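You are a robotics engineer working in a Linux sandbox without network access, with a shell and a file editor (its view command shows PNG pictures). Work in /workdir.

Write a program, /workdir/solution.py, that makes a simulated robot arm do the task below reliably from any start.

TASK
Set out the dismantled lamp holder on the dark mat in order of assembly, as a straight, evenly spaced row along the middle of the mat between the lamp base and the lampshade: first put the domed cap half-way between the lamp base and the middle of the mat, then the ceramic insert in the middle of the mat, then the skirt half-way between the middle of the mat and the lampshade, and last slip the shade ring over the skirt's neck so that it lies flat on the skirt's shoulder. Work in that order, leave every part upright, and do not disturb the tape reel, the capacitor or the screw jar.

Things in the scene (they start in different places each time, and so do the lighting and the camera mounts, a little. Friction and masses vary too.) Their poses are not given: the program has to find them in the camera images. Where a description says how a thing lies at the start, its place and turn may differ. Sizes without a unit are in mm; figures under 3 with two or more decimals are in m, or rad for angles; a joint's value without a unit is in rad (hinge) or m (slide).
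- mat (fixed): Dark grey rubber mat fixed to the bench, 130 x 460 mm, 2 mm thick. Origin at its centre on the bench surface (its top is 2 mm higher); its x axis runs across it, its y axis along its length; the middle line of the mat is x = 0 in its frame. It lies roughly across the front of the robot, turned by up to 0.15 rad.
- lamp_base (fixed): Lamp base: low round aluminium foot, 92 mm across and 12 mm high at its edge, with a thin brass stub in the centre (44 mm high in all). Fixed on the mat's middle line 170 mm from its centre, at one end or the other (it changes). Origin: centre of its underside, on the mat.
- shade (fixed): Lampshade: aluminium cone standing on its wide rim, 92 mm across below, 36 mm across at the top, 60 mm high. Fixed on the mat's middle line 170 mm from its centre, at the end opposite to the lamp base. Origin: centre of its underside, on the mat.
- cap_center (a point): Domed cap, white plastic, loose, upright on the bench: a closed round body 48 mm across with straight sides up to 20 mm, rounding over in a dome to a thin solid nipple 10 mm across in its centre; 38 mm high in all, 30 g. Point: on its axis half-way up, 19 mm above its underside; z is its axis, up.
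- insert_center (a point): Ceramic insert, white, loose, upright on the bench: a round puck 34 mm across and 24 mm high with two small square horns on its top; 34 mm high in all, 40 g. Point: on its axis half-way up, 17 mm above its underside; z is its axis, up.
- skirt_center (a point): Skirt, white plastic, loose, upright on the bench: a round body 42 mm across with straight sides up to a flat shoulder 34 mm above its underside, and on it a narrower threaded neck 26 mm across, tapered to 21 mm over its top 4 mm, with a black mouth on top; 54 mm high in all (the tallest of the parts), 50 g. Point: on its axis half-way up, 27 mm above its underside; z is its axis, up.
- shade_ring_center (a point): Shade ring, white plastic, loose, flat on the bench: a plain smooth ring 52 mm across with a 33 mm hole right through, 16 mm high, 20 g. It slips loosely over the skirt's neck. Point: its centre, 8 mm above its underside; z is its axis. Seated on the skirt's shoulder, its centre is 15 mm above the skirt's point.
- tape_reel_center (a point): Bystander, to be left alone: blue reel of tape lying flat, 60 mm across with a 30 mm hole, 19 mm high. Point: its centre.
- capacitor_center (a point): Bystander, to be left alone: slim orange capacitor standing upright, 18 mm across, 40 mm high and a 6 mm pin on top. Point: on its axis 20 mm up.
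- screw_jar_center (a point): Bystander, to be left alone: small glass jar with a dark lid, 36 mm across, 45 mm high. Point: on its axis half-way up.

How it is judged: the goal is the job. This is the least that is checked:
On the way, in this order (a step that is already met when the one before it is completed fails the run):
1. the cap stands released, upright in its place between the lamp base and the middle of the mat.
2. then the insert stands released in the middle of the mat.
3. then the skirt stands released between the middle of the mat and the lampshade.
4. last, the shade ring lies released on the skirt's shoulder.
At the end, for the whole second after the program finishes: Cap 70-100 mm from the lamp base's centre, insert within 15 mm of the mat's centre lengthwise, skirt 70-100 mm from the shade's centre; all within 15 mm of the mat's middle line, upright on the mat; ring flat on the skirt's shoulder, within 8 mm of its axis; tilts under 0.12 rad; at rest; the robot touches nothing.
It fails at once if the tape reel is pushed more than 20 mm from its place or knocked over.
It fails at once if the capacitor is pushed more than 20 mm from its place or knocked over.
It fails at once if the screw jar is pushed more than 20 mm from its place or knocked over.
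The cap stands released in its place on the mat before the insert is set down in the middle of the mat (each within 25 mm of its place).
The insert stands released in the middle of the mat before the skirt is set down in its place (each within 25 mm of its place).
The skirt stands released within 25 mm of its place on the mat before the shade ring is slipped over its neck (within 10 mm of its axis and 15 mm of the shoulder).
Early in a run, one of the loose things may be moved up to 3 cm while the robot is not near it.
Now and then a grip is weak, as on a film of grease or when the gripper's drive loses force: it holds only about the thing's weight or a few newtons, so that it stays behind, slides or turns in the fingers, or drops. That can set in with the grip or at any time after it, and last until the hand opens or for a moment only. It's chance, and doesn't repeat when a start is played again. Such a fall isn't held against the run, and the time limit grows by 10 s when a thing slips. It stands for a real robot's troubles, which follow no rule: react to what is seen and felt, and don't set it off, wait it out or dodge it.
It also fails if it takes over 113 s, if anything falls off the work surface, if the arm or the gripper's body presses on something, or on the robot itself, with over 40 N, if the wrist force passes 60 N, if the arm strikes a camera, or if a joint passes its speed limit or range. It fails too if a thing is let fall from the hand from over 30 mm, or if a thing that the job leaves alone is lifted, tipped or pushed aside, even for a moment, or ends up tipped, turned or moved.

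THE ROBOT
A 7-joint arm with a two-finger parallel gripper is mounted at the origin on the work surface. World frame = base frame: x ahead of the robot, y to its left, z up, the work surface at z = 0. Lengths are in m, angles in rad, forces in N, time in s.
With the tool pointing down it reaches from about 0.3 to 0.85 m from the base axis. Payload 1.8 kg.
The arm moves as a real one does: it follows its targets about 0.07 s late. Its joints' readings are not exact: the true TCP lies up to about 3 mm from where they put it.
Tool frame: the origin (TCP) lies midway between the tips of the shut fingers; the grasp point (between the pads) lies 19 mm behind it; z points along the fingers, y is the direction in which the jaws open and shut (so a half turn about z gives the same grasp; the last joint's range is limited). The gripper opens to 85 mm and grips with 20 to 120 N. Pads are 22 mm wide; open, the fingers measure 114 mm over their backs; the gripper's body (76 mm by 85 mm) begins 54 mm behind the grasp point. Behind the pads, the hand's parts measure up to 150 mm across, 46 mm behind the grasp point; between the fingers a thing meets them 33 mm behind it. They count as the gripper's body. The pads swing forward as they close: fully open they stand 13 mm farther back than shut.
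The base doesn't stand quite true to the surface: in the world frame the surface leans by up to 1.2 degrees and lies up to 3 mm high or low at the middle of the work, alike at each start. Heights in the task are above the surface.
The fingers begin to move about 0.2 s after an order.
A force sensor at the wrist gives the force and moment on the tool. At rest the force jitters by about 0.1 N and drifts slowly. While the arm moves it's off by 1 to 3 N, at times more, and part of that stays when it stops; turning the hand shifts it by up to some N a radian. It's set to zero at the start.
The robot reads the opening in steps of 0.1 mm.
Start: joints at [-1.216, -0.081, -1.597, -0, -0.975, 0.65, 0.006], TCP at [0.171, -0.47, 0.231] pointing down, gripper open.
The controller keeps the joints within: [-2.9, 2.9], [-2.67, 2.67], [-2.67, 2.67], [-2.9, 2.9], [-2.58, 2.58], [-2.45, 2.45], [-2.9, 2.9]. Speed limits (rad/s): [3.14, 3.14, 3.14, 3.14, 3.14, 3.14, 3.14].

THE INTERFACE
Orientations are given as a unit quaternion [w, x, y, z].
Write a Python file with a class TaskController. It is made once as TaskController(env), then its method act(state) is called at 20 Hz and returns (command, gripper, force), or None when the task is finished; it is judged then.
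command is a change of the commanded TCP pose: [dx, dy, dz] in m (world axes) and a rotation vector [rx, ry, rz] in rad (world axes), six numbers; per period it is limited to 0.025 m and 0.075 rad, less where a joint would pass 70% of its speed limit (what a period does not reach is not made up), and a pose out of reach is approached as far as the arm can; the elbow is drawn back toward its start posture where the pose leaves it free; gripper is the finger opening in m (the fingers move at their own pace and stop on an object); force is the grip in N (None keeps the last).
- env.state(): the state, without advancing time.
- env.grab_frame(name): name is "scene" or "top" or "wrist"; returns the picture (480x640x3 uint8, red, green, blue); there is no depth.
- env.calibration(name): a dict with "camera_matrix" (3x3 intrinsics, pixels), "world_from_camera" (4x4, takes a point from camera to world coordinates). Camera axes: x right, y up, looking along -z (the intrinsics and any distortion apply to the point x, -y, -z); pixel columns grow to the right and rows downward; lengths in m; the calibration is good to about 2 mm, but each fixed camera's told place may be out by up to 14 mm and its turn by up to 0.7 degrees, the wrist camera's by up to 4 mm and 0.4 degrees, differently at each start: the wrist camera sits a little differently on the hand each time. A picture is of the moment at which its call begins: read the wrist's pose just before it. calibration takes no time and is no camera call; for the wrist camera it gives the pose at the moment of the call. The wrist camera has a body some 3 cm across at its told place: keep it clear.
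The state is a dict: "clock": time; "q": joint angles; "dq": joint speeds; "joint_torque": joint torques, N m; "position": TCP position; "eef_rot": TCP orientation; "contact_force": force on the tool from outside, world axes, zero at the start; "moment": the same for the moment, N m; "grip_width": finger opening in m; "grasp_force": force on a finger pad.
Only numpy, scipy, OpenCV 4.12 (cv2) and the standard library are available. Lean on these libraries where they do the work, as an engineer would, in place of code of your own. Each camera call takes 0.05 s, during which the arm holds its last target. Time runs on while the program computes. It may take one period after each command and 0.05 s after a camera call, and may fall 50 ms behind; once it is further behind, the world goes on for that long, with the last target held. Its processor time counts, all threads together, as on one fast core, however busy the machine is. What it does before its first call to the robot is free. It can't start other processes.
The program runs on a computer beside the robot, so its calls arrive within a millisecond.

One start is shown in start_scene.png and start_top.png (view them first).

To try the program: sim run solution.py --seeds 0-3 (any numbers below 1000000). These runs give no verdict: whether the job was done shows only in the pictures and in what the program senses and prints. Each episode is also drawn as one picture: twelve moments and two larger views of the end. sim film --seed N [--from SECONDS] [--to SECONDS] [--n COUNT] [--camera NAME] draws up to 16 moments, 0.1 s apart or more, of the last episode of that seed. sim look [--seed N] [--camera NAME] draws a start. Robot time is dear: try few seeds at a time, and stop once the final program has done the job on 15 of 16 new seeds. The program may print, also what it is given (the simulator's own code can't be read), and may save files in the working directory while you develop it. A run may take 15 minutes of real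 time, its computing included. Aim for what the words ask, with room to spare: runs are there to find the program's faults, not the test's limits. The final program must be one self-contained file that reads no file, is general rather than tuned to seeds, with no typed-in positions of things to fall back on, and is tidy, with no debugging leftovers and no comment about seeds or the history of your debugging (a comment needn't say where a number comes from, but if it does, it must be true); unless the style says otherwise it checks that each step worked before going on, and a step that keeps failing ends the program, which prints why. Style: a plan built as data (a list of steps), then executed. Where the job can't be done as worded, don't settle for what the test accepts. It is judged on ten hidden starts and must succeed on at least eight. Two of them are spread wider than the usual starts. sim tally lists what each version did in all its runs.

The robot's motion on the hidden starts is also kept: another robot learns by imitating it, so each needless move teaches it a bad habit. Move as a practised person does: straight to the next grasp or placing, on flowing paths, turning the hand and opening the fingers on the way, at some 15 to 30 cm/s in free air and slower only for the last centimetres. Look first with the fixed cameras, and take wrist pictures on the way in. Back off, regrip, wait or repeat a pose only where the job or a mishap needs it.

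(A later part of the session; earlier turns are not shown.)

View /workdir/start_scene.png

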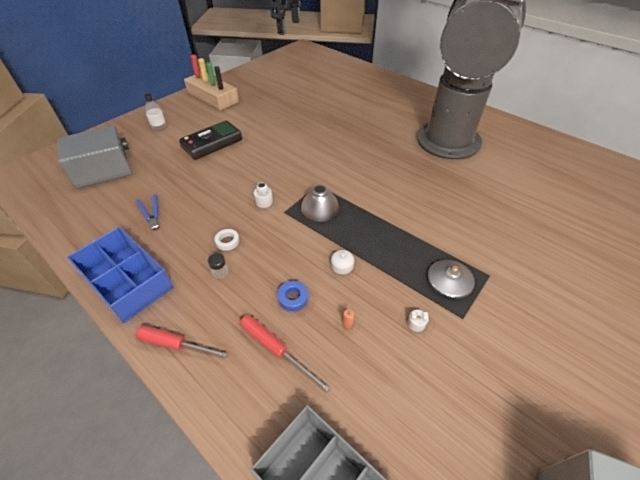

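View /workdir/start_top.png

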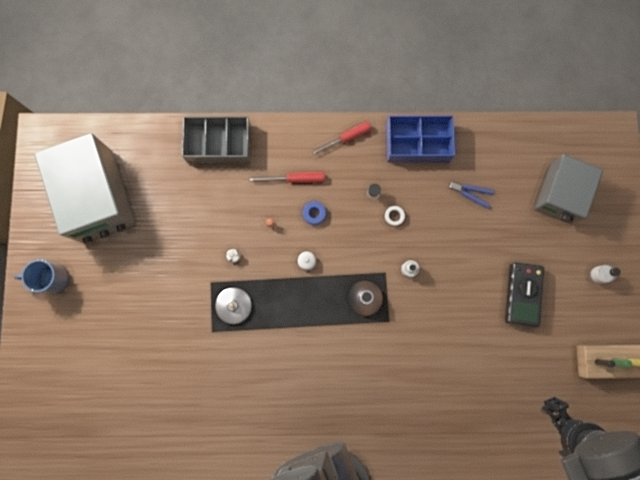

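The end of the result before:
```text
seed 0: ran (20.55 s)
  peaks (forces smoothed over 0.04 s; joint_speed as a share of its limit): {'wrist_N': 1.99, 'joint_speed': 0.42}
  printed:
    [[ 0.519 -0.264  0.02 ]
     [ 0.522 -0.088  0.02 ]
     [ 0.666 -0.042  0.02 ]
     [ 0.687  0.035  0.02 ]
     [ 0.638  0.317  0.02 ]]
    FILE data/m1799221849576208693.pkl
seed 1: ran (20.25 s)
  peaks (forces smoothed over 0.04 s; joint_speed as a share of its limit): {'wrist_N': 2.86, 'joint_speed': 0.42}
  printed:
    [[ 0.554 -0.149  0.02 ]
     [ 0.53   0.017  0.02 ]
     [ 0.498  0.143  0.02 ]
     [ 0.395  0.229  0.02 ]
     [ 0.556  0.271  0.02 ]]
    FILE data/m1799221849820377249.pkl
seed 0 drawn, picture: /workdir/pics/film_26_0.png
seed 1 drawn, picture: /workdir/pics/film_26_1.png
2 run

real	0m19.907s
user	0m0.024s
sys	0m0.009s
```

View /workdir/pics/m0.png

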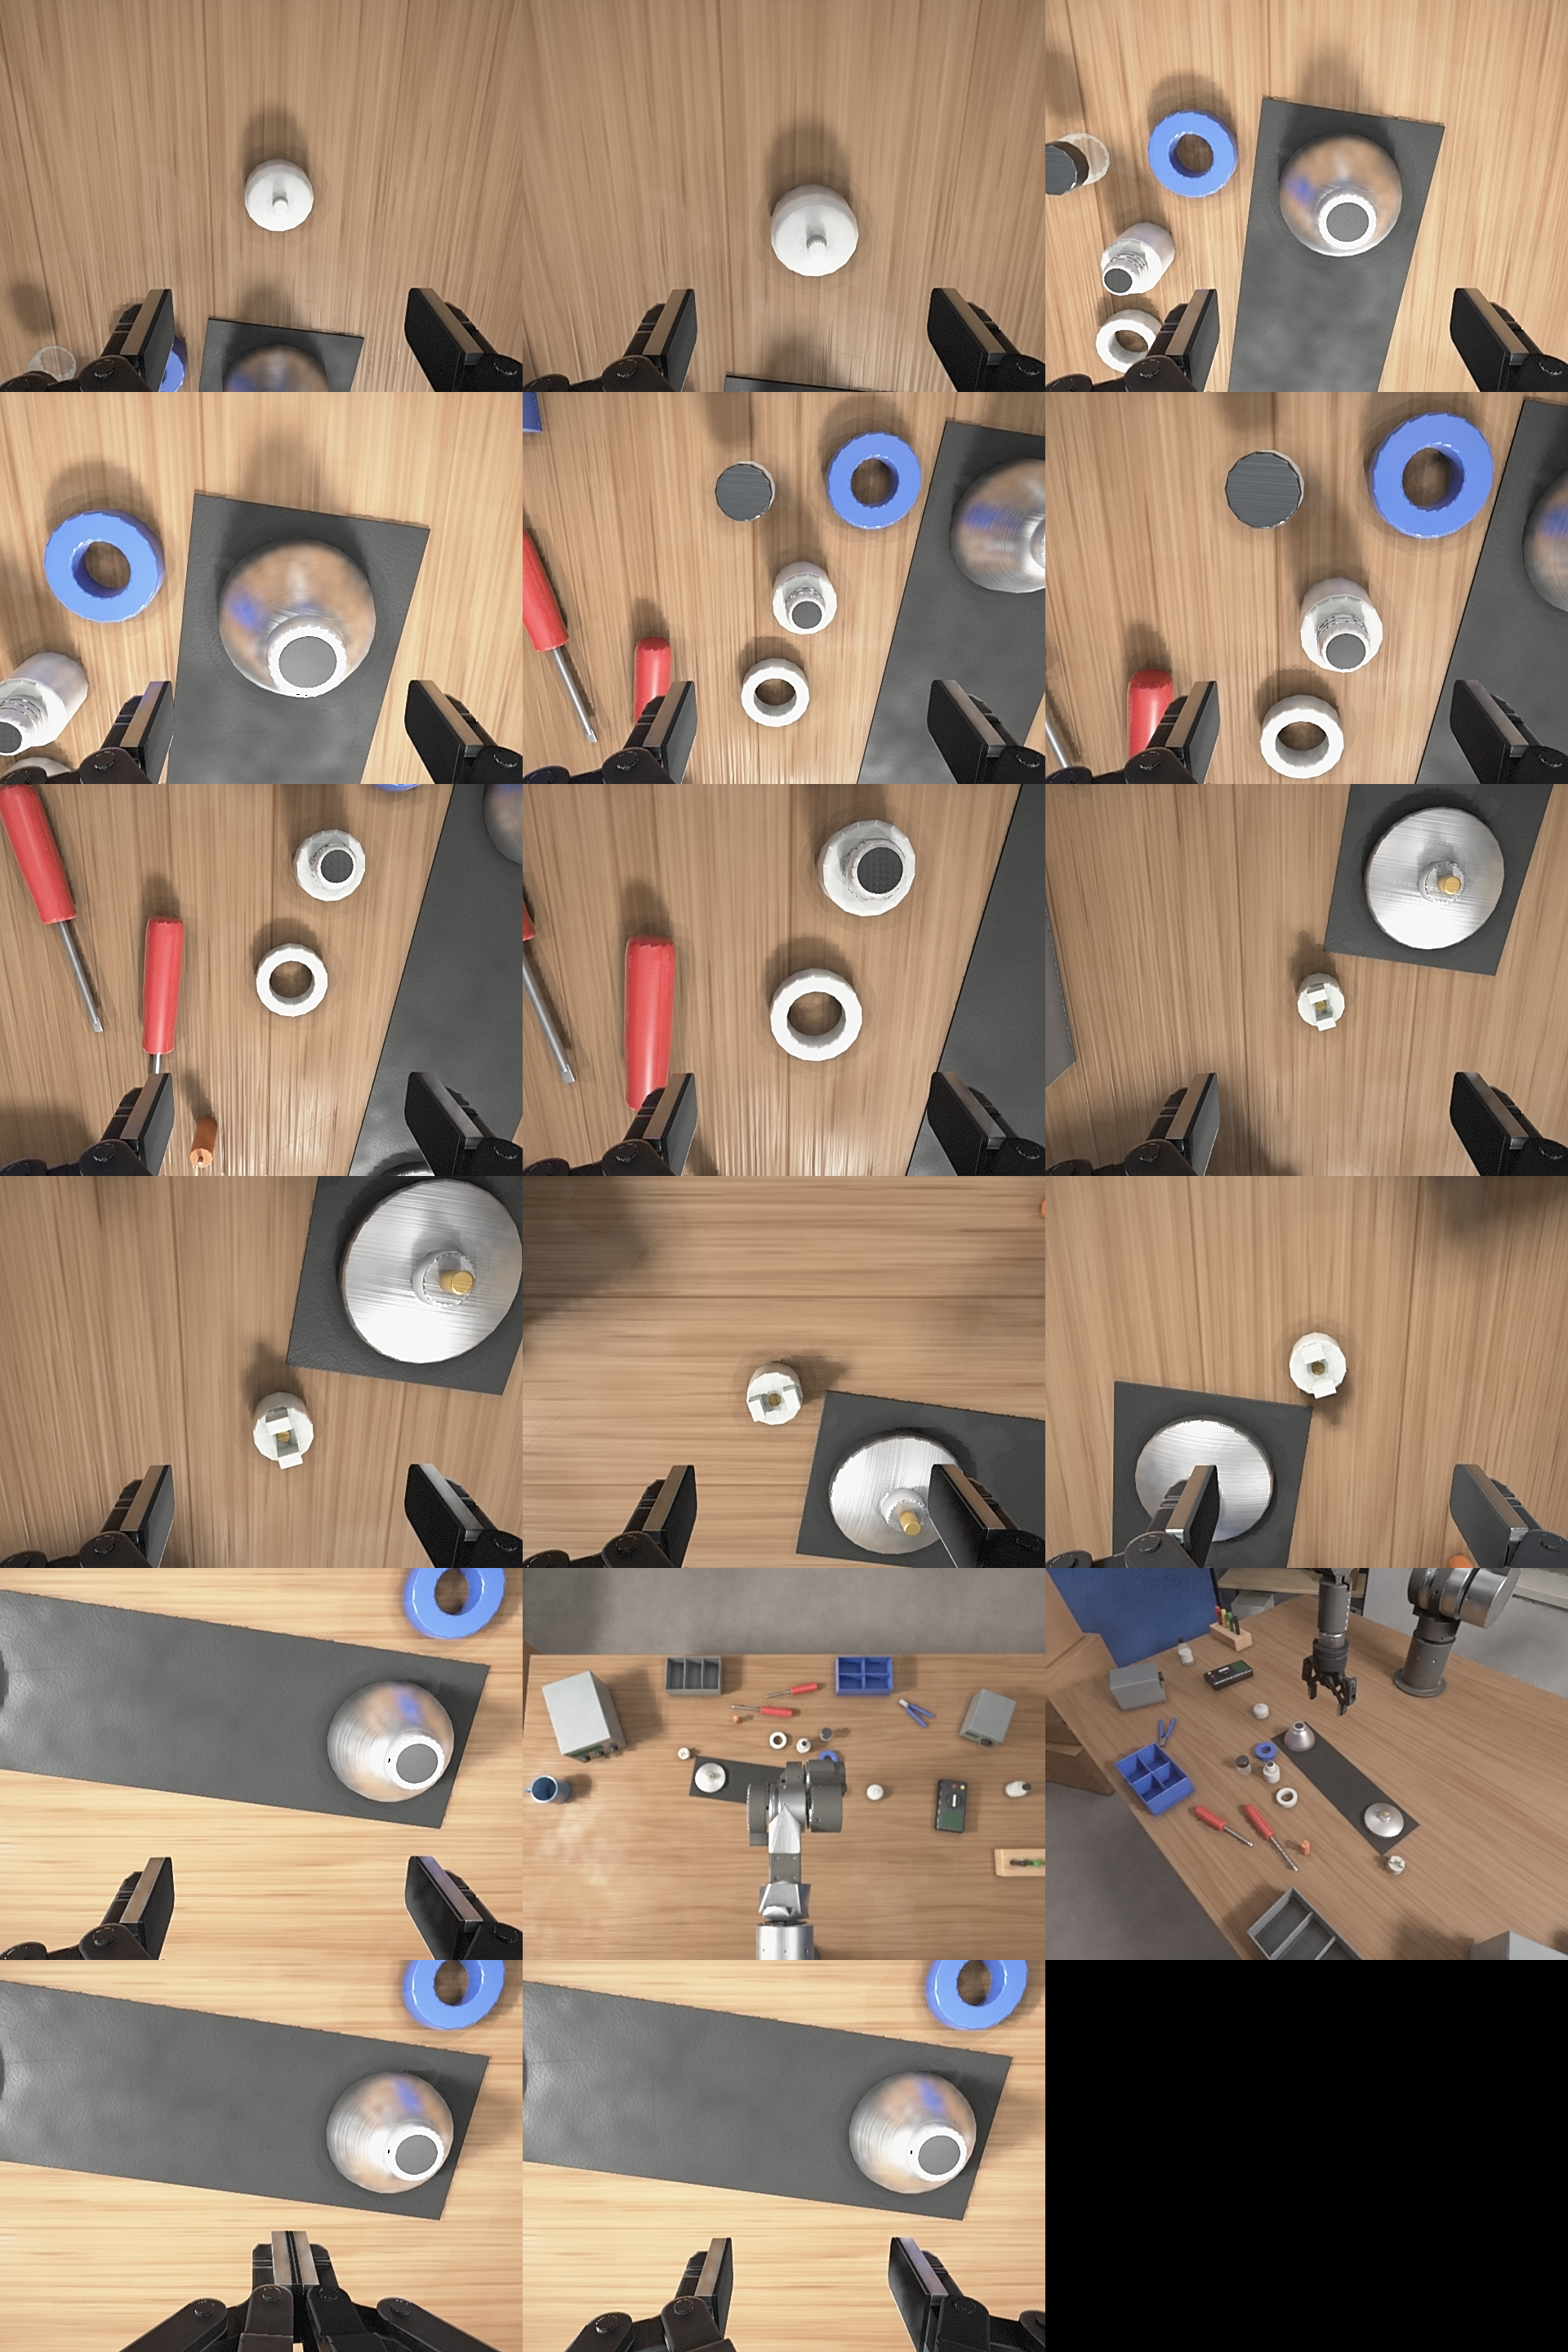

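```bash
cd /workdir; python3 - <<'E'
import pickle,numpy as np
from scipy.spatial.transform import Rotation as R
np.set_printoptions(precision=2,suppress=True,linewidth=190)
log,fr=pickle.load(open('data/m0.pkl','rb'))
for i,(st,p,r,w) in enumerate(log):
    if i<14 or i%6==0 or i>len(log)-42:
        e=(R.from_quat(st['eef_rot'],scalar_first=True)*R.from_quat(r).inv()).as_rotvec()
        print(i,round(st['clock'],2),p*1e3,(st['position']-p)*1e3,np.degrees(e),st['q'],st['contact_force'],w,round(st['grip_width'],4),round(st['grasp_force'],1))
E
```

View /workdir/pics/film_26_0.png

```text
0 0.0 [ 169.19 -463.82  222.16] [0. 0. 0.] [0. 0. 0.] [-1.22 -0.08 -1.61  0.   -0.98  0.65  0.01] [0. 0. 0.] 0.085 0.0854 0.0
1 0.15 [ 169.19 -463.82  222.16] [ 0.14 -0.37  0.47] [-0.07 -0.02  0.  ] [-1.22 -0.08 -1.61  0.   -0.98  0.65  0.01] [ 0.12 -0.16  0.48] 0.085 0.0854 0.0
2 0.2 [ 169.19 -463.82  222.16] [-0.01  0.19 -0.22] [0.03 0.01 0.  ] [-1.22 -0.08 -1.61  0.   -0.98  0.65  0.01] [-0.51  0.73 -0.23] 0.085 0.0854 0.0
3 0.25 [ 169.19 -463.82  222.16] [-0.17  0.56 -0.72] [ 0.1   0.03 -0.  ] [-1.22 -0.08 -1.61  0.   -0.98  0.65  0.01] [-0.31  0.22 -1.05] 0.085 0.0854 0.0
4 0.3 [ 169.19 -463.82  222.16] [ 0.01  0.05 -0.09] [0.01 0.   0.  ] [-1.22 -0.08 -1.61  0.   -0.98  0.65  0.01] [-0.36 -0.08  0.08] 0.085 0.0854 0.0
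5 0.35 [ 169.19 -463.82  222.16] [ 0.11 -0.2   0.26] [-0.04 -0.01  0.01] [-1.22 -0.08 -1.61  0.   -0.98  0.65  0.01] [-0.06  0.02  0.43] 0.085 0.085 0.0
6 0.4 [ 169.19 -463.82  222.16] [-0.06  0.26 -0.33] [0.05 0.01 0.  ] [-1.22 -0.08 -1.61  0.   -0.98  0.65  0.01] [-0.53  0.03 -0.05] 0.085 0.085 0.0
7 0.45 [ 169.19 -463.82  222.16] [-0.11  0.41 -0.54] [0.07 0.02 0.  ] [-1.22 -0.08 -1.61  0.   -0.98  0.65  0.01] [-0.01  0.1  -0.44] 0.085 0.085 0.0
8 0.5 [ 169.19 -463.82  222.16] [ 0.03  0.02 -0.02] [ 0. -0.  0.] [-1.22 -0.08 -1.61  0.   -0.98  0.65  0.01] [-0.07 -0.08  0.02] 0.085 0.085 0.0
9 0.55 [ 169.19 -463.82  222.16] [ 0.06 -0.08  0.1 ] [-0.01 -0.01  0.  ] [-1.22 -0.08 -1.61  0.   -0.98  0.65  0.01] [-0.12 -0.16 -0.31] 0.085 0.085 0.0
10 0.6 [ 169.19 -463.82  222.16] [-0.06  0.29 -0.35] [0.05 0.01 0.  ] [-1.22 -0.08 -1.61  0.   -0.98  0.65  0.01] [-0.36  0.08 -0.64] 0.085 0.085 0.0
11 0.65 [ 169.84 -463.45  222.01] [-0.71 -0.05 -0.26] [0.06 0.02 0.04] [-1.22 -0.08 -1.61  0.   -0.98  0.65  0.01] [-0.12  0.42 -0.52] 0.085 0.085 0.0
12 0.7 [ 171.73 -462.37  221.57] [-2.51 -1.44  0.58] [0.01 0.01 0.05] [-1.22 -0.08 -1.61  0.   -0.98  0.65  0.01] [-0.68 -0.14 -0.11] 0.085 0.085 0.0
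13 0.75 [ 174.8  -460.62  220.85] [-4.73 -2.88  1.3 ] [0.   0.03 0.01] [-1.21 -0.08 -1.61  0.   -0.98  0.65  0.01] [-1.77 -0.96  0.13] 0.085 0.085 0.0
18 1.0 [ 205.57 -443.07  213.62] [ -8.35 -11.25  10.67] [-0.83 -0.28  0.39] [-1.16 -0.09 -1.62  0.   -0.98  0.64  0.1 ] [ 0.07  0.1  -1.02] 0.085 0.085 0.0
24 1.3 [ 267.76 -407.61  199.01] [-13.36 -12.2   11.43] [-0.64 -0.17  0.7 ] [-1.02 -0.1  -1.65  0.   -0.97  0.61  0.29] [-1.56 -0.53 -1.04] 0.085 0.085 0.0
30 1.6 [ 344.11 -364.07  181.08] [-15.27 -13.5   14.14] [-0.88 -0.2   0.85] [-0.85 -0.07 -1.66 -0.   -0.95  0.6   0.54] [1.18 1.06 0.79] 0.085 0.085 0.0
36 1.9 [ 420.47 -320.54  163.15] [-16.78 -10.77   9.83] [-0.59  0.24  0.84] [-0.68  0.01 -1.63 -0.01 -0.91  0.59  0.78] [ 2.27 -0.69 -0.35] 0.085 0.085 0.0
42 2.2 [ 482.65 -285.08  148.55] [-12.21  -9.1    8.08] [-0.71  0.24  0.66] [-0.54  0.11 -1.56 -0.01 -0.87  0.6   0.98] [ 0.53 -0.94 -0.24] 0.085 0.085 0.0
48 2.5 [ 516.5  -265.77  140.6 ] [-5.38 -5.13  5.94] [-0.73  0.37  0.3 ] [-0.47  0.18 -1.51 -0.01 -0.84  0.61  1.09] [ 1.84 -0.36 -1.31] 0.085 0.085 0.0
54 2.85 [ 519.03 -264.33  123.15] [ 4.19 -7.16 21.98] [-1.25 -0.26 -0.  ] [-0.46  0.2  -1.49 -0.02 -0.82  0.61  1.11] [ 2.77 -1.56  1.46] 0.085 0.085 0.0
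60 3.15 [ 519.03 -264.33   79.81] [ 0.72 -5.26 14.5 ] [-0.97  0.25 -0.01] [-0.46  0.24 -1.55 -0.02 -0.79  0.56  1.11] [ 2.46 -0.48 -1.47] 0.085 0.085 0.0
66 3.45 [ 519.03 -264.33   75.  ] [ 1.89 -6.23  8.55] [-1.11  0.06  0.  ] [-0.46  0.25 -1.56 -0.02 -0.78  0.54  1.11] [ 2.19 -0.89  0.24] 0.085 0.085 0.0
72 3.8 [ 519.85 -213.89   93.58] [  1.78 -23.76   1.78] [-1.14  0.07 -0.16] [-0.41  0.21 -1.59 -0.02 -0.8   0.54  1.17] [ 2.81 -1.96  0.21] 0.085 0.085 0.0
78 4.1 [ 521.29 -124.65  126.44] [  4.95 -23.25   4.13] [-1.22 -0.46  0.07] [-0.25  0.09 -1.63 -0.02 -0.86  0.55  1.32] [ 2.74 -1.23 -0.22] 0.085 0.085 0.0
84 4.45 [521.88 -87.83 138.72] [ 3.92 -4.93 11.55] [-1.13 -0.29  0.17] [-0.15  0.05 -1.64 -0.02 -0.88  0.56  1.42] [ 2.4   0.03 -0.98] 0.085 0.085 0.0
90 4.75 [521.88 -87.83  99.45] [ 0.45 -4.61 19.4 ] [-1.08  0.2   0.13] [-0.15  0.07 -1.67 -0.02 -0.86  0.53  1.42] [ 1.36 -1.78  0.37] 0.085 0.085 0.0
96 5.05 [521.88 -87.83  75.  ] [-0.44 -5.4   7.29] [-1.04  0.38  0.02] [-0.16  0.11 -1.71 -0.02 -0.83  0.49  1.42] [ 1.9  -0.82 -1.44] 0.085 0.085 0.0
102 5.4 [536.91 -83.04  81.76] [-11.25 -10.44   2.72] [-1.06  0.34 -0.26] [-0.15  0.12 -1.7  -0.02 -0.83  0.49  1.43] [-0.21 -0.65 -2.53] 0.085 0.085 0.0
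108 5.7 [615.51 -57.99 117.12] [-18.41 -15.11  -1.44] [-1.11  0.19 -0.32] [-0.1   0.27 -1.47 -0.02 -0.79  0.61  1.48] [ 2.24 -1.43  0.84] 0.085 0.085 0.0
114 6.0 [666.37 -41.78 140.  ] [ -1.62 -10.24   3.55] [-1.13  0.06 -0.21] [-0.06  0.43 -1.23 -0.02 -0.75  0.72  1.52] [4.38 0.55 0.98] 0.085 0.085 0.0
120 6.35 [666.37 -41.78 107.5 ] [ 4.57 -7.47 23.58] [-1.16 -0.39 -0.09] [-0.06  0.45 -1.24 -0.02 -0.74  0.71  1.52] [ 1.85 -1.14  1.52] 0.085 0.085 0.0
126 6.65 [666.37 -41.78  75.  ] [-0.01 -6.16  8.98] [-1.1   0.33 -0.01] [-0.06  0.48 -1.28 -0.02 -0.71  0.66  1.52] [ 2.8  -0.85 -1.5 ] 0.085 0.085 0.0
132 7.0 [667.89 -36.09  79.81] [  0.04 -11.33   3.4 ] [-1.14  0.1  -0.1 ] [-0.05  0.49 -1.28 -0.02 -0.71  0.66  1.52] [ 2.1  -1.43 -0.09] 0.085 0.085 0.0
138 7.3 [681.62  15.07 123.15] [  0.37 -16.36  -1.19] [-1.13 -0.15  0.09] [ 0.01  0.48 -1.21 -0.02 -0.72  0.72  1.59] [ 2.25 -0.55 -0.52] 0.085 0.085 0.0
144 7.65 [686.96  34.96 135.19] [ 2.89 -5.21 15.3 ] [-1.15 -0.16  0.1 ] [ 0.06  0.49 -1.15 -0.02 -0.73  0.77  1.63] [ 0.98 -1.77 -1.08] 0.085 0.085 0.0
150 7.95 [686.96  34.96  91.85] [-0.16 -4.95 17.55] [-1.15  0.36  0.12] [ 0.06  0.52 -1.19 -0.02 -0.71  0.73  1.63] [ 1.28 -0.   -0.24] 0.085 0.085 0.0
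156 8.25 [686.96  34.96  75.  ] [ 0.11 -6.18  7.26] [-1.14  0.32  0.02] [ 0.06  0.54 -1.21 -0.02 -0.7   0.7   1.63] [ 1.84 -1.2  -0.84] 0.085 0.085 0.0
162 8.6 [684.26  50.61  78.6 ] [  3.63 -18.95   4.89] [-1.16  0.12 -0.45] [ 0.06  0.54 -1.21 -0.02 -0.7   0.69  1.64] [ 2.18 -3.12 -1.67] 0.085 0.085 0.0
168 8.9 [672.75 117.29  93.95] [  6.74 -22.8    5.41] [-1.05 -0.25 -0.09] [ 0.15  0.52 -1.22 -0.02 -0.71  0.7   1.73] [ 2.59 -2.26 -0.63] 0.085 0.085 0.0
174 9.2 [657.39 206.21 114.42] [  3.3  -24.46   1.91] [-1.1   0.13  0.02] [ 0.28  0.51 -1.19 -0.02 -0.72  0.73  1.86] [ 2.46 -2.19 -1.68] 0.085 0.085 0.0
180 9.5 [643.96 284.01 132.33] [  2.09 -18.73   6.58] [-1.03 -0.01  0.12] [ 0.4   0.53 -1.12 -0.02 -0.72  0.78  1.97] [ 1.03 -0.15  0.11] 0.085 0.085 0.0
186 9.8 [638.2  317.35 140.  ] [ 0.71 -6.94  8.68] [-1.08  0.09  0.13] [ 0.47  0.56 -1.06 -0.02 -0.71  0.82  2.04] [1.9  0.24 0.02] 0.085 0.085 0.0
192 10.15 [638.2  317.35 107.5 ] [ 4.57 -4.65 23.7 ] [-0.91 -0.33 -0.01] [ 0.47  0.58 -1.07 -0.02 -0.7   0.79  2.04] [ 2.6   0.94 -0.75] 0.085 0.085 0.0
198 10.45 [638.2  317.35  75.  ] [ 0.04 -6.19  8.9 ] [-1.2   0.31  0.03] [ 0.47  0.61 -1.12 -0.02 -0.68  0.75  2.04] [ 1.81  0.21 -1.8 ] 0.085 0.085 0.0
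204 10.8 [638.2  317.35  75.22] [ 1.49 -5.94  7.87] [-1.11  0.11 -0.64] [ 0.47  0.61 -1.12 -0.02 -0.67  0.74  2.04] [ 1.47 -1.66 -0.06] 0.085 0.085 0.0
210 11.1 [638.2  317.35  78.16] [ 1.82 -5.31  6.08] [-1.04 -0.03 -2.96] [ 0.47  0.61 -1.12 -0.02 -0.67  0.74  1.89] [ 1.16 -1.14 -1.  ] 0.085 0.085 0.0
216 11.4 [638.2  317.35  83.4 ] [ 3.15 -4.96  6.32] [-0.8  -0.48 -4.41] [ 0.47  0.6  -1.13 -0.02 -0.67  0.74  1.59] [-0.46 -0.54 -1.23] 0.085 0.085 0.0
222 11.7 [638.2  317.35  89.57] [ 3.51 -4.58  6.49] [-0.56 -0.91 -4.71] [ 0.47  0.59 -1.13 -0.02 -0.68  0.74  1.21] [-3.74 -0.97  0.19] 0.085 0.085 0.0
228 12.0 [638.2  317.35  95.28] [ 3.63 -4.64  6.93] [-0.4  -1.23 -3.89] [ 0.47  0.58 -1.13 -0.02 -0.68  0.74  0.83] [-4.82 -2.18 -1.41] 0.085 0.085 0.0
234 12.3 [638.2  317.35  99.14] [ 3.49 -3.99  7.51] [-0.11 -1.33 -2.13] [ 0.47  0.57 -1.13 -0.01 -0.68  0.74  0.56] [-6.85 -2.12 -0.87] 0.085 0.085 0.0
240 12.6 [638.2  317.35 100.  ] [ 2.74 -4.46  8.29] [-0.04 -1.24  0.03] [ 0.46  0.57 -1.13 -0.01 -0.68  0.74  0.47] [-6.43 -2.46 -0.27] 0.085 0.085 0.0
246 12.95 [638.2  317.35 100.  ] [ 1.88 -5.86  9.06] [-0.02 -1.13 -1.38] [ 0.46  0.56 -1.14 -0.01 -0.69  0.74  0.43] [-6.95 -3.63 -0.05] 0.085 0.085 0.0
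252 13.25 [638.2  317.35 100.  ] [ 1.65 -6.07  9.09] [ 0.2  -1.06 -3.44] [ 0.46  0.56 -1.14 -0.01 -0.69  0.74  0.22] [-7.38 -4.07 -0.63] 0.085 0.085 0.0
258 13.55 [638.2  317.35 100.  ] [ 1.71 -6.07  9.12] [ 0.56 -0.93 -4.47] [ 0.46  0.56 -1.14  0.   -0.69  0.74 -0.12] [-8.07 -5.63 -0.41] 0.085 0.085 0.0
264 13.85 [638.2  317.35 100.  ] [ 1.41 -6.26  8.92] [ 0.9  -0.7  -4.48] [ 0.45  0.56 -1.14  0.01 -0.69  0.74 -0.51] [-8.04 -8.95  0.04] 0.085 0.085 0.0
270 14.15 [638.2  317.35 100.  ] [ 0.47 -6.73  8.87] [ 1.09 -0.4  -3.46] [ 0.45  0.56 -1.14  0.01 -0.69  0.74 -0.86] [-6.21 -9.46 -0.67] 0.085 0.085 0.0
276 14.45 [638.2  317.35 100.  ] [ 0.89 -6.55  9.39] [ 1.16 -0.26 -1.41] [ 0.45  0.57 -1.13  0.02 -0.69  0.74 -1.09] [ -4.81 -11.58  -0.86] 0.085 0.085 0.0
282 14.75 [638.2  317.35 100.  ] [ 1.33 -6.26  9.33] [ 1.12 -0.13 -0.  ] [ 0.45  0.57 -1.13  0.02 -0.69  0.74 -1.13] [ -4.65 -11.97  -0.55] 0.085 0.085 0.0
288 15.1 [629.81 298.07 103.04] [4.87 1.32 6.97] [1.06 0.   1.89] [ 0.44  0.55 -1.16  0.02 -0.7   0.73 -1.08] [ -5.44 -10.08   0.35] 0.085 0.085 0.0
294 15.4 [608.35 248.8  110.8 ] [7.5  7.29 7.87] [ 1.15 -0.32  3.36] [ 0.39  0.44 -1.27  0.02 -0.74  0.68 -0.9 ] [ -5.57 -11.01   0.92] 0.085 0.085 0.0
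300 15.7 [579.43 182.4  121.26] [ 8.68 10.98  8.69] [ 1.17 -0.68  4.07] [ 0.31  0.29 -1.42  0.02 -0.79  0.62 -0.66] [-6.8  -9.04 -0.27] 0.085 0.085 0.0
306 16.0 [548.65 111.71 132.4 ] [ 9.11 10.64  9.7 ] [ 0.88 -1.05  4.06] [ 0.21  0.15 -1.56  0.01 -0.84  0.58 -0.41] [-8.13 -6.74  1.04] 0.085 0.085 0.0
312 16.3 [521.59  49.59 142.19] [ 8.21  7.62 10.75] [ 0.54 -1.27  3.29] [ 0.11  0.03 -1.65  0.01 -0.89  0.55 -0.2 ] [-7.21 -6.33 -0.84] 0.085 0.085 0.0
318 16.6 [503.87   8.89 148.6 ] [ 5.98  1.83 11.89] [ 0.28 -1.36  1.76] [ 0.02 -0.04 -1.7   0.   -0.92  0.54 -0.05] [-7.86 -4.24 -0.44] 0.085 0.085 0.0
324 16.9 [500.   0. 150.] [ 2.2  -5.41 10.27] [ 0.04 -1.19 -0.  ] [-0.01 -0.06 -1.72  0.   -0.93  0.53 -0.01] [-6.15 -2.96 -0.47] 0.085 0.085 0.0
326 17.0 [500.   0. 150.] [ 2.1  -5.67 10.11] [ 0.01 -1.19 -0.02] [-0.01 -0.06 -1.72  0.   -0.93  0.53 -0.  ] [-6.6  -3.28 -0.31] 0.085 0.085 0.0
327 17.2 [500.   0. 150.] [ 1.76 -6.    9.8 ] [-0.04 -1.14 -0.02] [-0.01 -0.06 -1.72 -0.   -0.93  0.53 -0.  ] [-6.67 -3.12 -0.26] 0.0 0.085 0.0
328 17.25 [500.   0. 150.] [ 1.81 -6.02  9.75] [-0.04 -1.15 -0.02] [-0.01 -0.06 -1.72 -0.   -0.93  0.53 -0.  ] [-6.98 -2.92 -0.24] 0.0 0.085 0.0
329 17.3 [500.   0. 150.] [ 1.82 -6.08  9.71] [-0.05 -1.16 -0.02] [-0.01 -0.06 -1.72 -0.   -0.93  0.53 -0.  ] [-6.93 -3.06 -0.36] 0.0 0.085 0.0
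330 17.35 [500.   0. 150.] [ 1.74 -6.1   9.65] [-0.05 -1.15 -0.02] [-0.01 -0.06 -1.72 -0.   -0.93  0.53 -0.  ] [-6.76 -3.05 -0.52] 0.0 0.085 0.0
331 17.4 [500.   0. 150.] [ 1.75 -6.12  9.64] [-0.06 -1.15 -0.02] [-0.01 -0.06 -1.72 -0.   -0.93  0.53 -0.  ] [-6.88 -3.07 -0.32] 0.0 0.0795 0.0
332 17.45 [500.   0. 150.] [ 1.69 -6.15  9.59] [-0.06 -1.14 -0.02] [-0.01 -0.06 -1.72 -0.   -0.93  0.53 -0.  ] [-6.89 -3.1  -0.39] 0.0 0.0728 0.0
333 17.5 [500.   0. 150.] [ 1.67 -6.16  9.56] [-0.06 -1.14 -0.02] [-0.01 -0.06 -1.72 -0.   -0.93  0.53 -0.  ] [-6.88 -3.14 -0.43] 0.0 0.0659 0.0
334 17.55 [500.   0. 150.] [ 1.64 -6.16  9.54] [-0.06 -1.14 -0.02] [-0.01 -0.06 -1.72 -0.   -0.93  0.53 -0.  ] [-6.75 -3.06 -0.59] 0.0 0.0586 0.0
335 17.6 [500.   0. 150.] [ 1.63 -6.19  9.52] [-0.06 -1.13 -0.02] [-0.01 -0.06 -1.72 -0.   -0.93  0.53 -0.  ] [-6.84 -3.24 -0.65] 0.0 0.0511 0.0
336 17.65 [500.   0. 150.] [ 1.61 -6.19  9.5 ] [-0.06 -1.13 -0.02] [-0.01 -0.06 -1.72 -0.   -0.93  0.53 -0.  ] [-6.86 -3.16 -0.67] 0.0 0.0434 0.0
337 17.7 [500.   0. 150.] [ 1.6  -6.2   9.48] [-0.06 -1.13 -0.02] [-0.01 -0.06 -1.72 -0.   -0.93  0.53 -0.  ] [-6.9  -3.14 -0.54] 0.0 0.0357 0.0
338 17.75 [500.   0. 150.] [ 1.58 -6.2   9.47] [-0.06 -1.13 -0.02] [-0.01 -0.06 -1.72 -0.   -0.93  0.53 -0.  ] [-6.9  -3.13 -0.59] 0.0 0.0277 0.0
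339 17.8 [500.   0. 150.] [ 1.57 -6.21  9.46] [-0.07 -1.13 -0.02] [-0.01 -0.06 -1.72 -0.   -0.93  0.53 -0.  ] [-6.87 -2.96 -0.48] 0.0 0.0197 0.0
340 17.85 [500.   0. 150.] [ 1.55 -6.2   9.43] [-0.07 -1.12 -0.02] [-0.01 -0.06 -1.72 -0.   -0.93  0.53 -0.  ] [-6.91 -2.99 -0.77] 0.0 0.0118 0.0
341 17.9 [500.   0. 150.] [ 1.53 -6.21  9.42] [-0.07 -1.12 -0.02] [-0.01 -0.06 -1.72 -0.   -0.93  0.53 -0.  ] [-6.91 -2.98 -0.51] 0.0 0.0042 0.0
342 17.95 [500.   0. 150.] [ 1.53 -6.21  9.42] [-0.07 -1.12 -0.02] [-0.01 -0.06 -1.72 -0.   -0.93  0.53 -0.  ] [-6.93 -2.94 -0.49] 0.0 0.0002 0.0
343 18.0 [500.   0. 150.] [ 1.52 -6.21  9.4 ] [-0.07 -1.12 -0.02] [-0.01 -0.06 -1.72 -0.   -0.93  0.53 -0.  ] [-6.84 -2.96 -0.39] 0.0 0.0 0.0
344 18.05 [500.   0. 150.] [ 1.51 -6.22  9.39] [-0.07 -1.12 -0.02] [-0.01 -0.06 -1.72 -0.   -0.93  0.53 -0.  ] [-6.84 -3.1  -0.41] 0.0 0.0 0.0
345 18.1 [500.   0. 150.] [ 1.5  -6.21  9.38] [-0.07 -1.12 -0.02] [-0.01 -0.06 -1.72 -0.   -0.93  0.53 -0.  ] [-6.82 -3.15 -0.53] 0.0 0.0 0.0
346 18.15 [500.   0. 150.] [ 1.48 -6.21  9.36] [-0.07 -1.12 -0.02] [-0.01 -0.06 -1.72 -0.   -0.93  0.53 -0.  ] [-6.79 -3.11 -0.46] 0.0 0.0 0.0
347 18.25 [500.   0. 150.] [ 1.47 -6.21  9.35] [-0.07 -1.12 -0.02] [-0.01 -0.06 -1.72 -0.   -0.93  0.53 -0.  ] [-6.95 -3.14 -0.4 ] 0.06 0.0 0.0
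348 18.3 [500.   0. 150.] [ 1.47 -6.22  9.34] [-0.07 -1.11 -0.02] [-0.01 -0.06 -1.72 -0.   -0.93  0.53 -0.  ] [-6.66 -3.15 -0.43] 0.06 0.0 0.0
349 18.35 [500.   0. 150.] [ 1.46 -6.22  9.33] [-0.07 -1.11 -0.02] [-0.01 -0.06 -1.72 -0.   -0.93  0.53 -0.  ] [-6.82 -3.12 -0.49] 0.06 0.0 0.0
350 18.4 [500.   0. 150.] [ 1.56 -6.21  9.32] [-0.07 -1.13 -0.02] [-0.01 -0.06 -1.72 -0.   -0.93  0.53 -0.  ] [-6.84 -3.01 -0.48] 0.06 0.0 0.0
351 18.45 [500.   0. 150.] [ 1.84 -6.22  9.37] [-0.07 -1.16 -0.02] [-0.01 -0.06 -1.72 -0.   -0.93  0.53 -0.  ] [-6.98 -3.13 -0.37] 0.06 0.006 0.0
352 18.5 [500.   0. 150.] [ 1.94 -6.22  9.4 ] [-0.07 -1.18 -0.02] [-0.01 -0.06 -1.72 -0.   -0.93  0.53 -0.  ] [-6.92 -3.26 -0.33] 0.06 0.0133 0.0
353 18.55 [500.   0. 150.] [ 1.94 -6.22  9.4 ] [-0.07 -1.17 -0.02] [-0.01 -0.06 -1.72 -0.   -0.92  0.53 -0.  ] [-6.83 -3.02 -0.17] 0.06 0.0208 0.0
354 18.6 [500.   0. 150.] [ 1.79 -6.21  9.38] [-0.07 -1.15 -0.02] [-0.01 -0.06 -1.72 -0.   -0.92  0.53 -0.  ] [-7.11 -2.97 -0.19] 0.06 0.0283 0.0
355 18.65 [500.   0. 150.] [ 1.78 -6.21  9.36] [-0.07 -1.14 -0.02] [-0.01 -0.06 -1.72 -0.   -0.92  0.53 -0.  ] [-6.87 -2.97 -0.5 ] 0.06 0.0358 0.0
356 18.7 [500.   0. 150.] [ 1.81 -6.21  9.25] [-0.07 -1.13 -0.02] [-0.01 -0.06 -1.72 -0.   -0.92  0.53 -0.  ] [-6.56 -3.13 -0.37] 0.06 0.0432 0.0
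357 18.75 [500.   0. 150.] [ 1.69 -6.22  9.09] [-0.07 -1.11 -0.02] [-0.01 -0.06 -1.72 -0.   -0.92  0.53 -0.  ] [-6.91 -3.16 -0.31] 0.06 0.0507 0.0
358 18.8 [500.   0. 150.] [ 1.65 -6.21  9.05] [-0.07 -1.1  -0.02] [-0.01 -0.06 -1.72 -0.   -0.92  0.54 -0.  ] [-6.93 -2.91 -0.61] 0.06 0.0581 0.0
359 18.85 [500.   0. 150.] [ 1.74 -6.22  9.12] [-0.07 -1.11 -0.02] [-0.01 -0.06 -1.72 -0.   -0.92  0.54 -0.  ] [-6.89 -2.93 -0.43] 0.06 0.0599 0.0
360 18.9 [500.   0. 150.] [ 1.76 -6.21  9.12] [-0.07 -1.11 -0.02] [-0.01 -0.06 -1.72 -0.   -0.92  0.54 -0.  ] [-6.78 -3.07 -0.53] 0.06 0.06 0.0
361 18.95 [500.   0. 150.] [ 1.71 -6.21  9.08] [-0.07 -1.1  -0.02] [-0.01 -0.06 -1.72 -0.   -0.92  0.54 -0.  ] [-6.77 -2.96 -0.62] 0.06 0.06 0.0
362 19.0 [500.   0. 150.] [ 1.69 -6.22  9.09] [-0.07 -1.1  -0.02] [-0.01 -0.06 -1.72 -0.   -0.92  0.54 -0.  ] [-6.91 -3.36 -0.51] 0.06 0.06 0.0
363 19.05 [500.   0. 150.] [ 1.75 -6.23  9.13] [-0.07 -1.1  -0.02] [-0.01 -0.06 -1.72 -0.   -0.92  0.54 -0.  ] [-6.66 -3.23 -0.39] 0.06 0.06 0.0
364 19.1 [500.   0. 150.] [ 1.75 -6.21  9.11] [-0.07 -1.1  -0.02] [-0.01 -0.06 -1.72 -0.   -0.92  0.54 -0.  ] [-6.65 -3.14 -0.46] 0.06 0.06 0.0
365 19.15 [500.   0. 150.] [ 1.72 -6.23  9.1 ] [-0.07 -1.1  -0.02] [-0.01 -0.06 -1.72 -0.   -0.92  0.54 -0.  ] [-6.66 -3.18 -0.49] 0.06 0.06 0.0
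366 19.2 [500.   0. 150.] [ 1.72 -6.22  9.11] [-0.07 -1.1  -0.02] [-0.01 -0.06 -1.72 -0.   -0.92  0.54 -0.  ] [-6.74 -3.18 -0.39] 0.06 0.06 0.0
```

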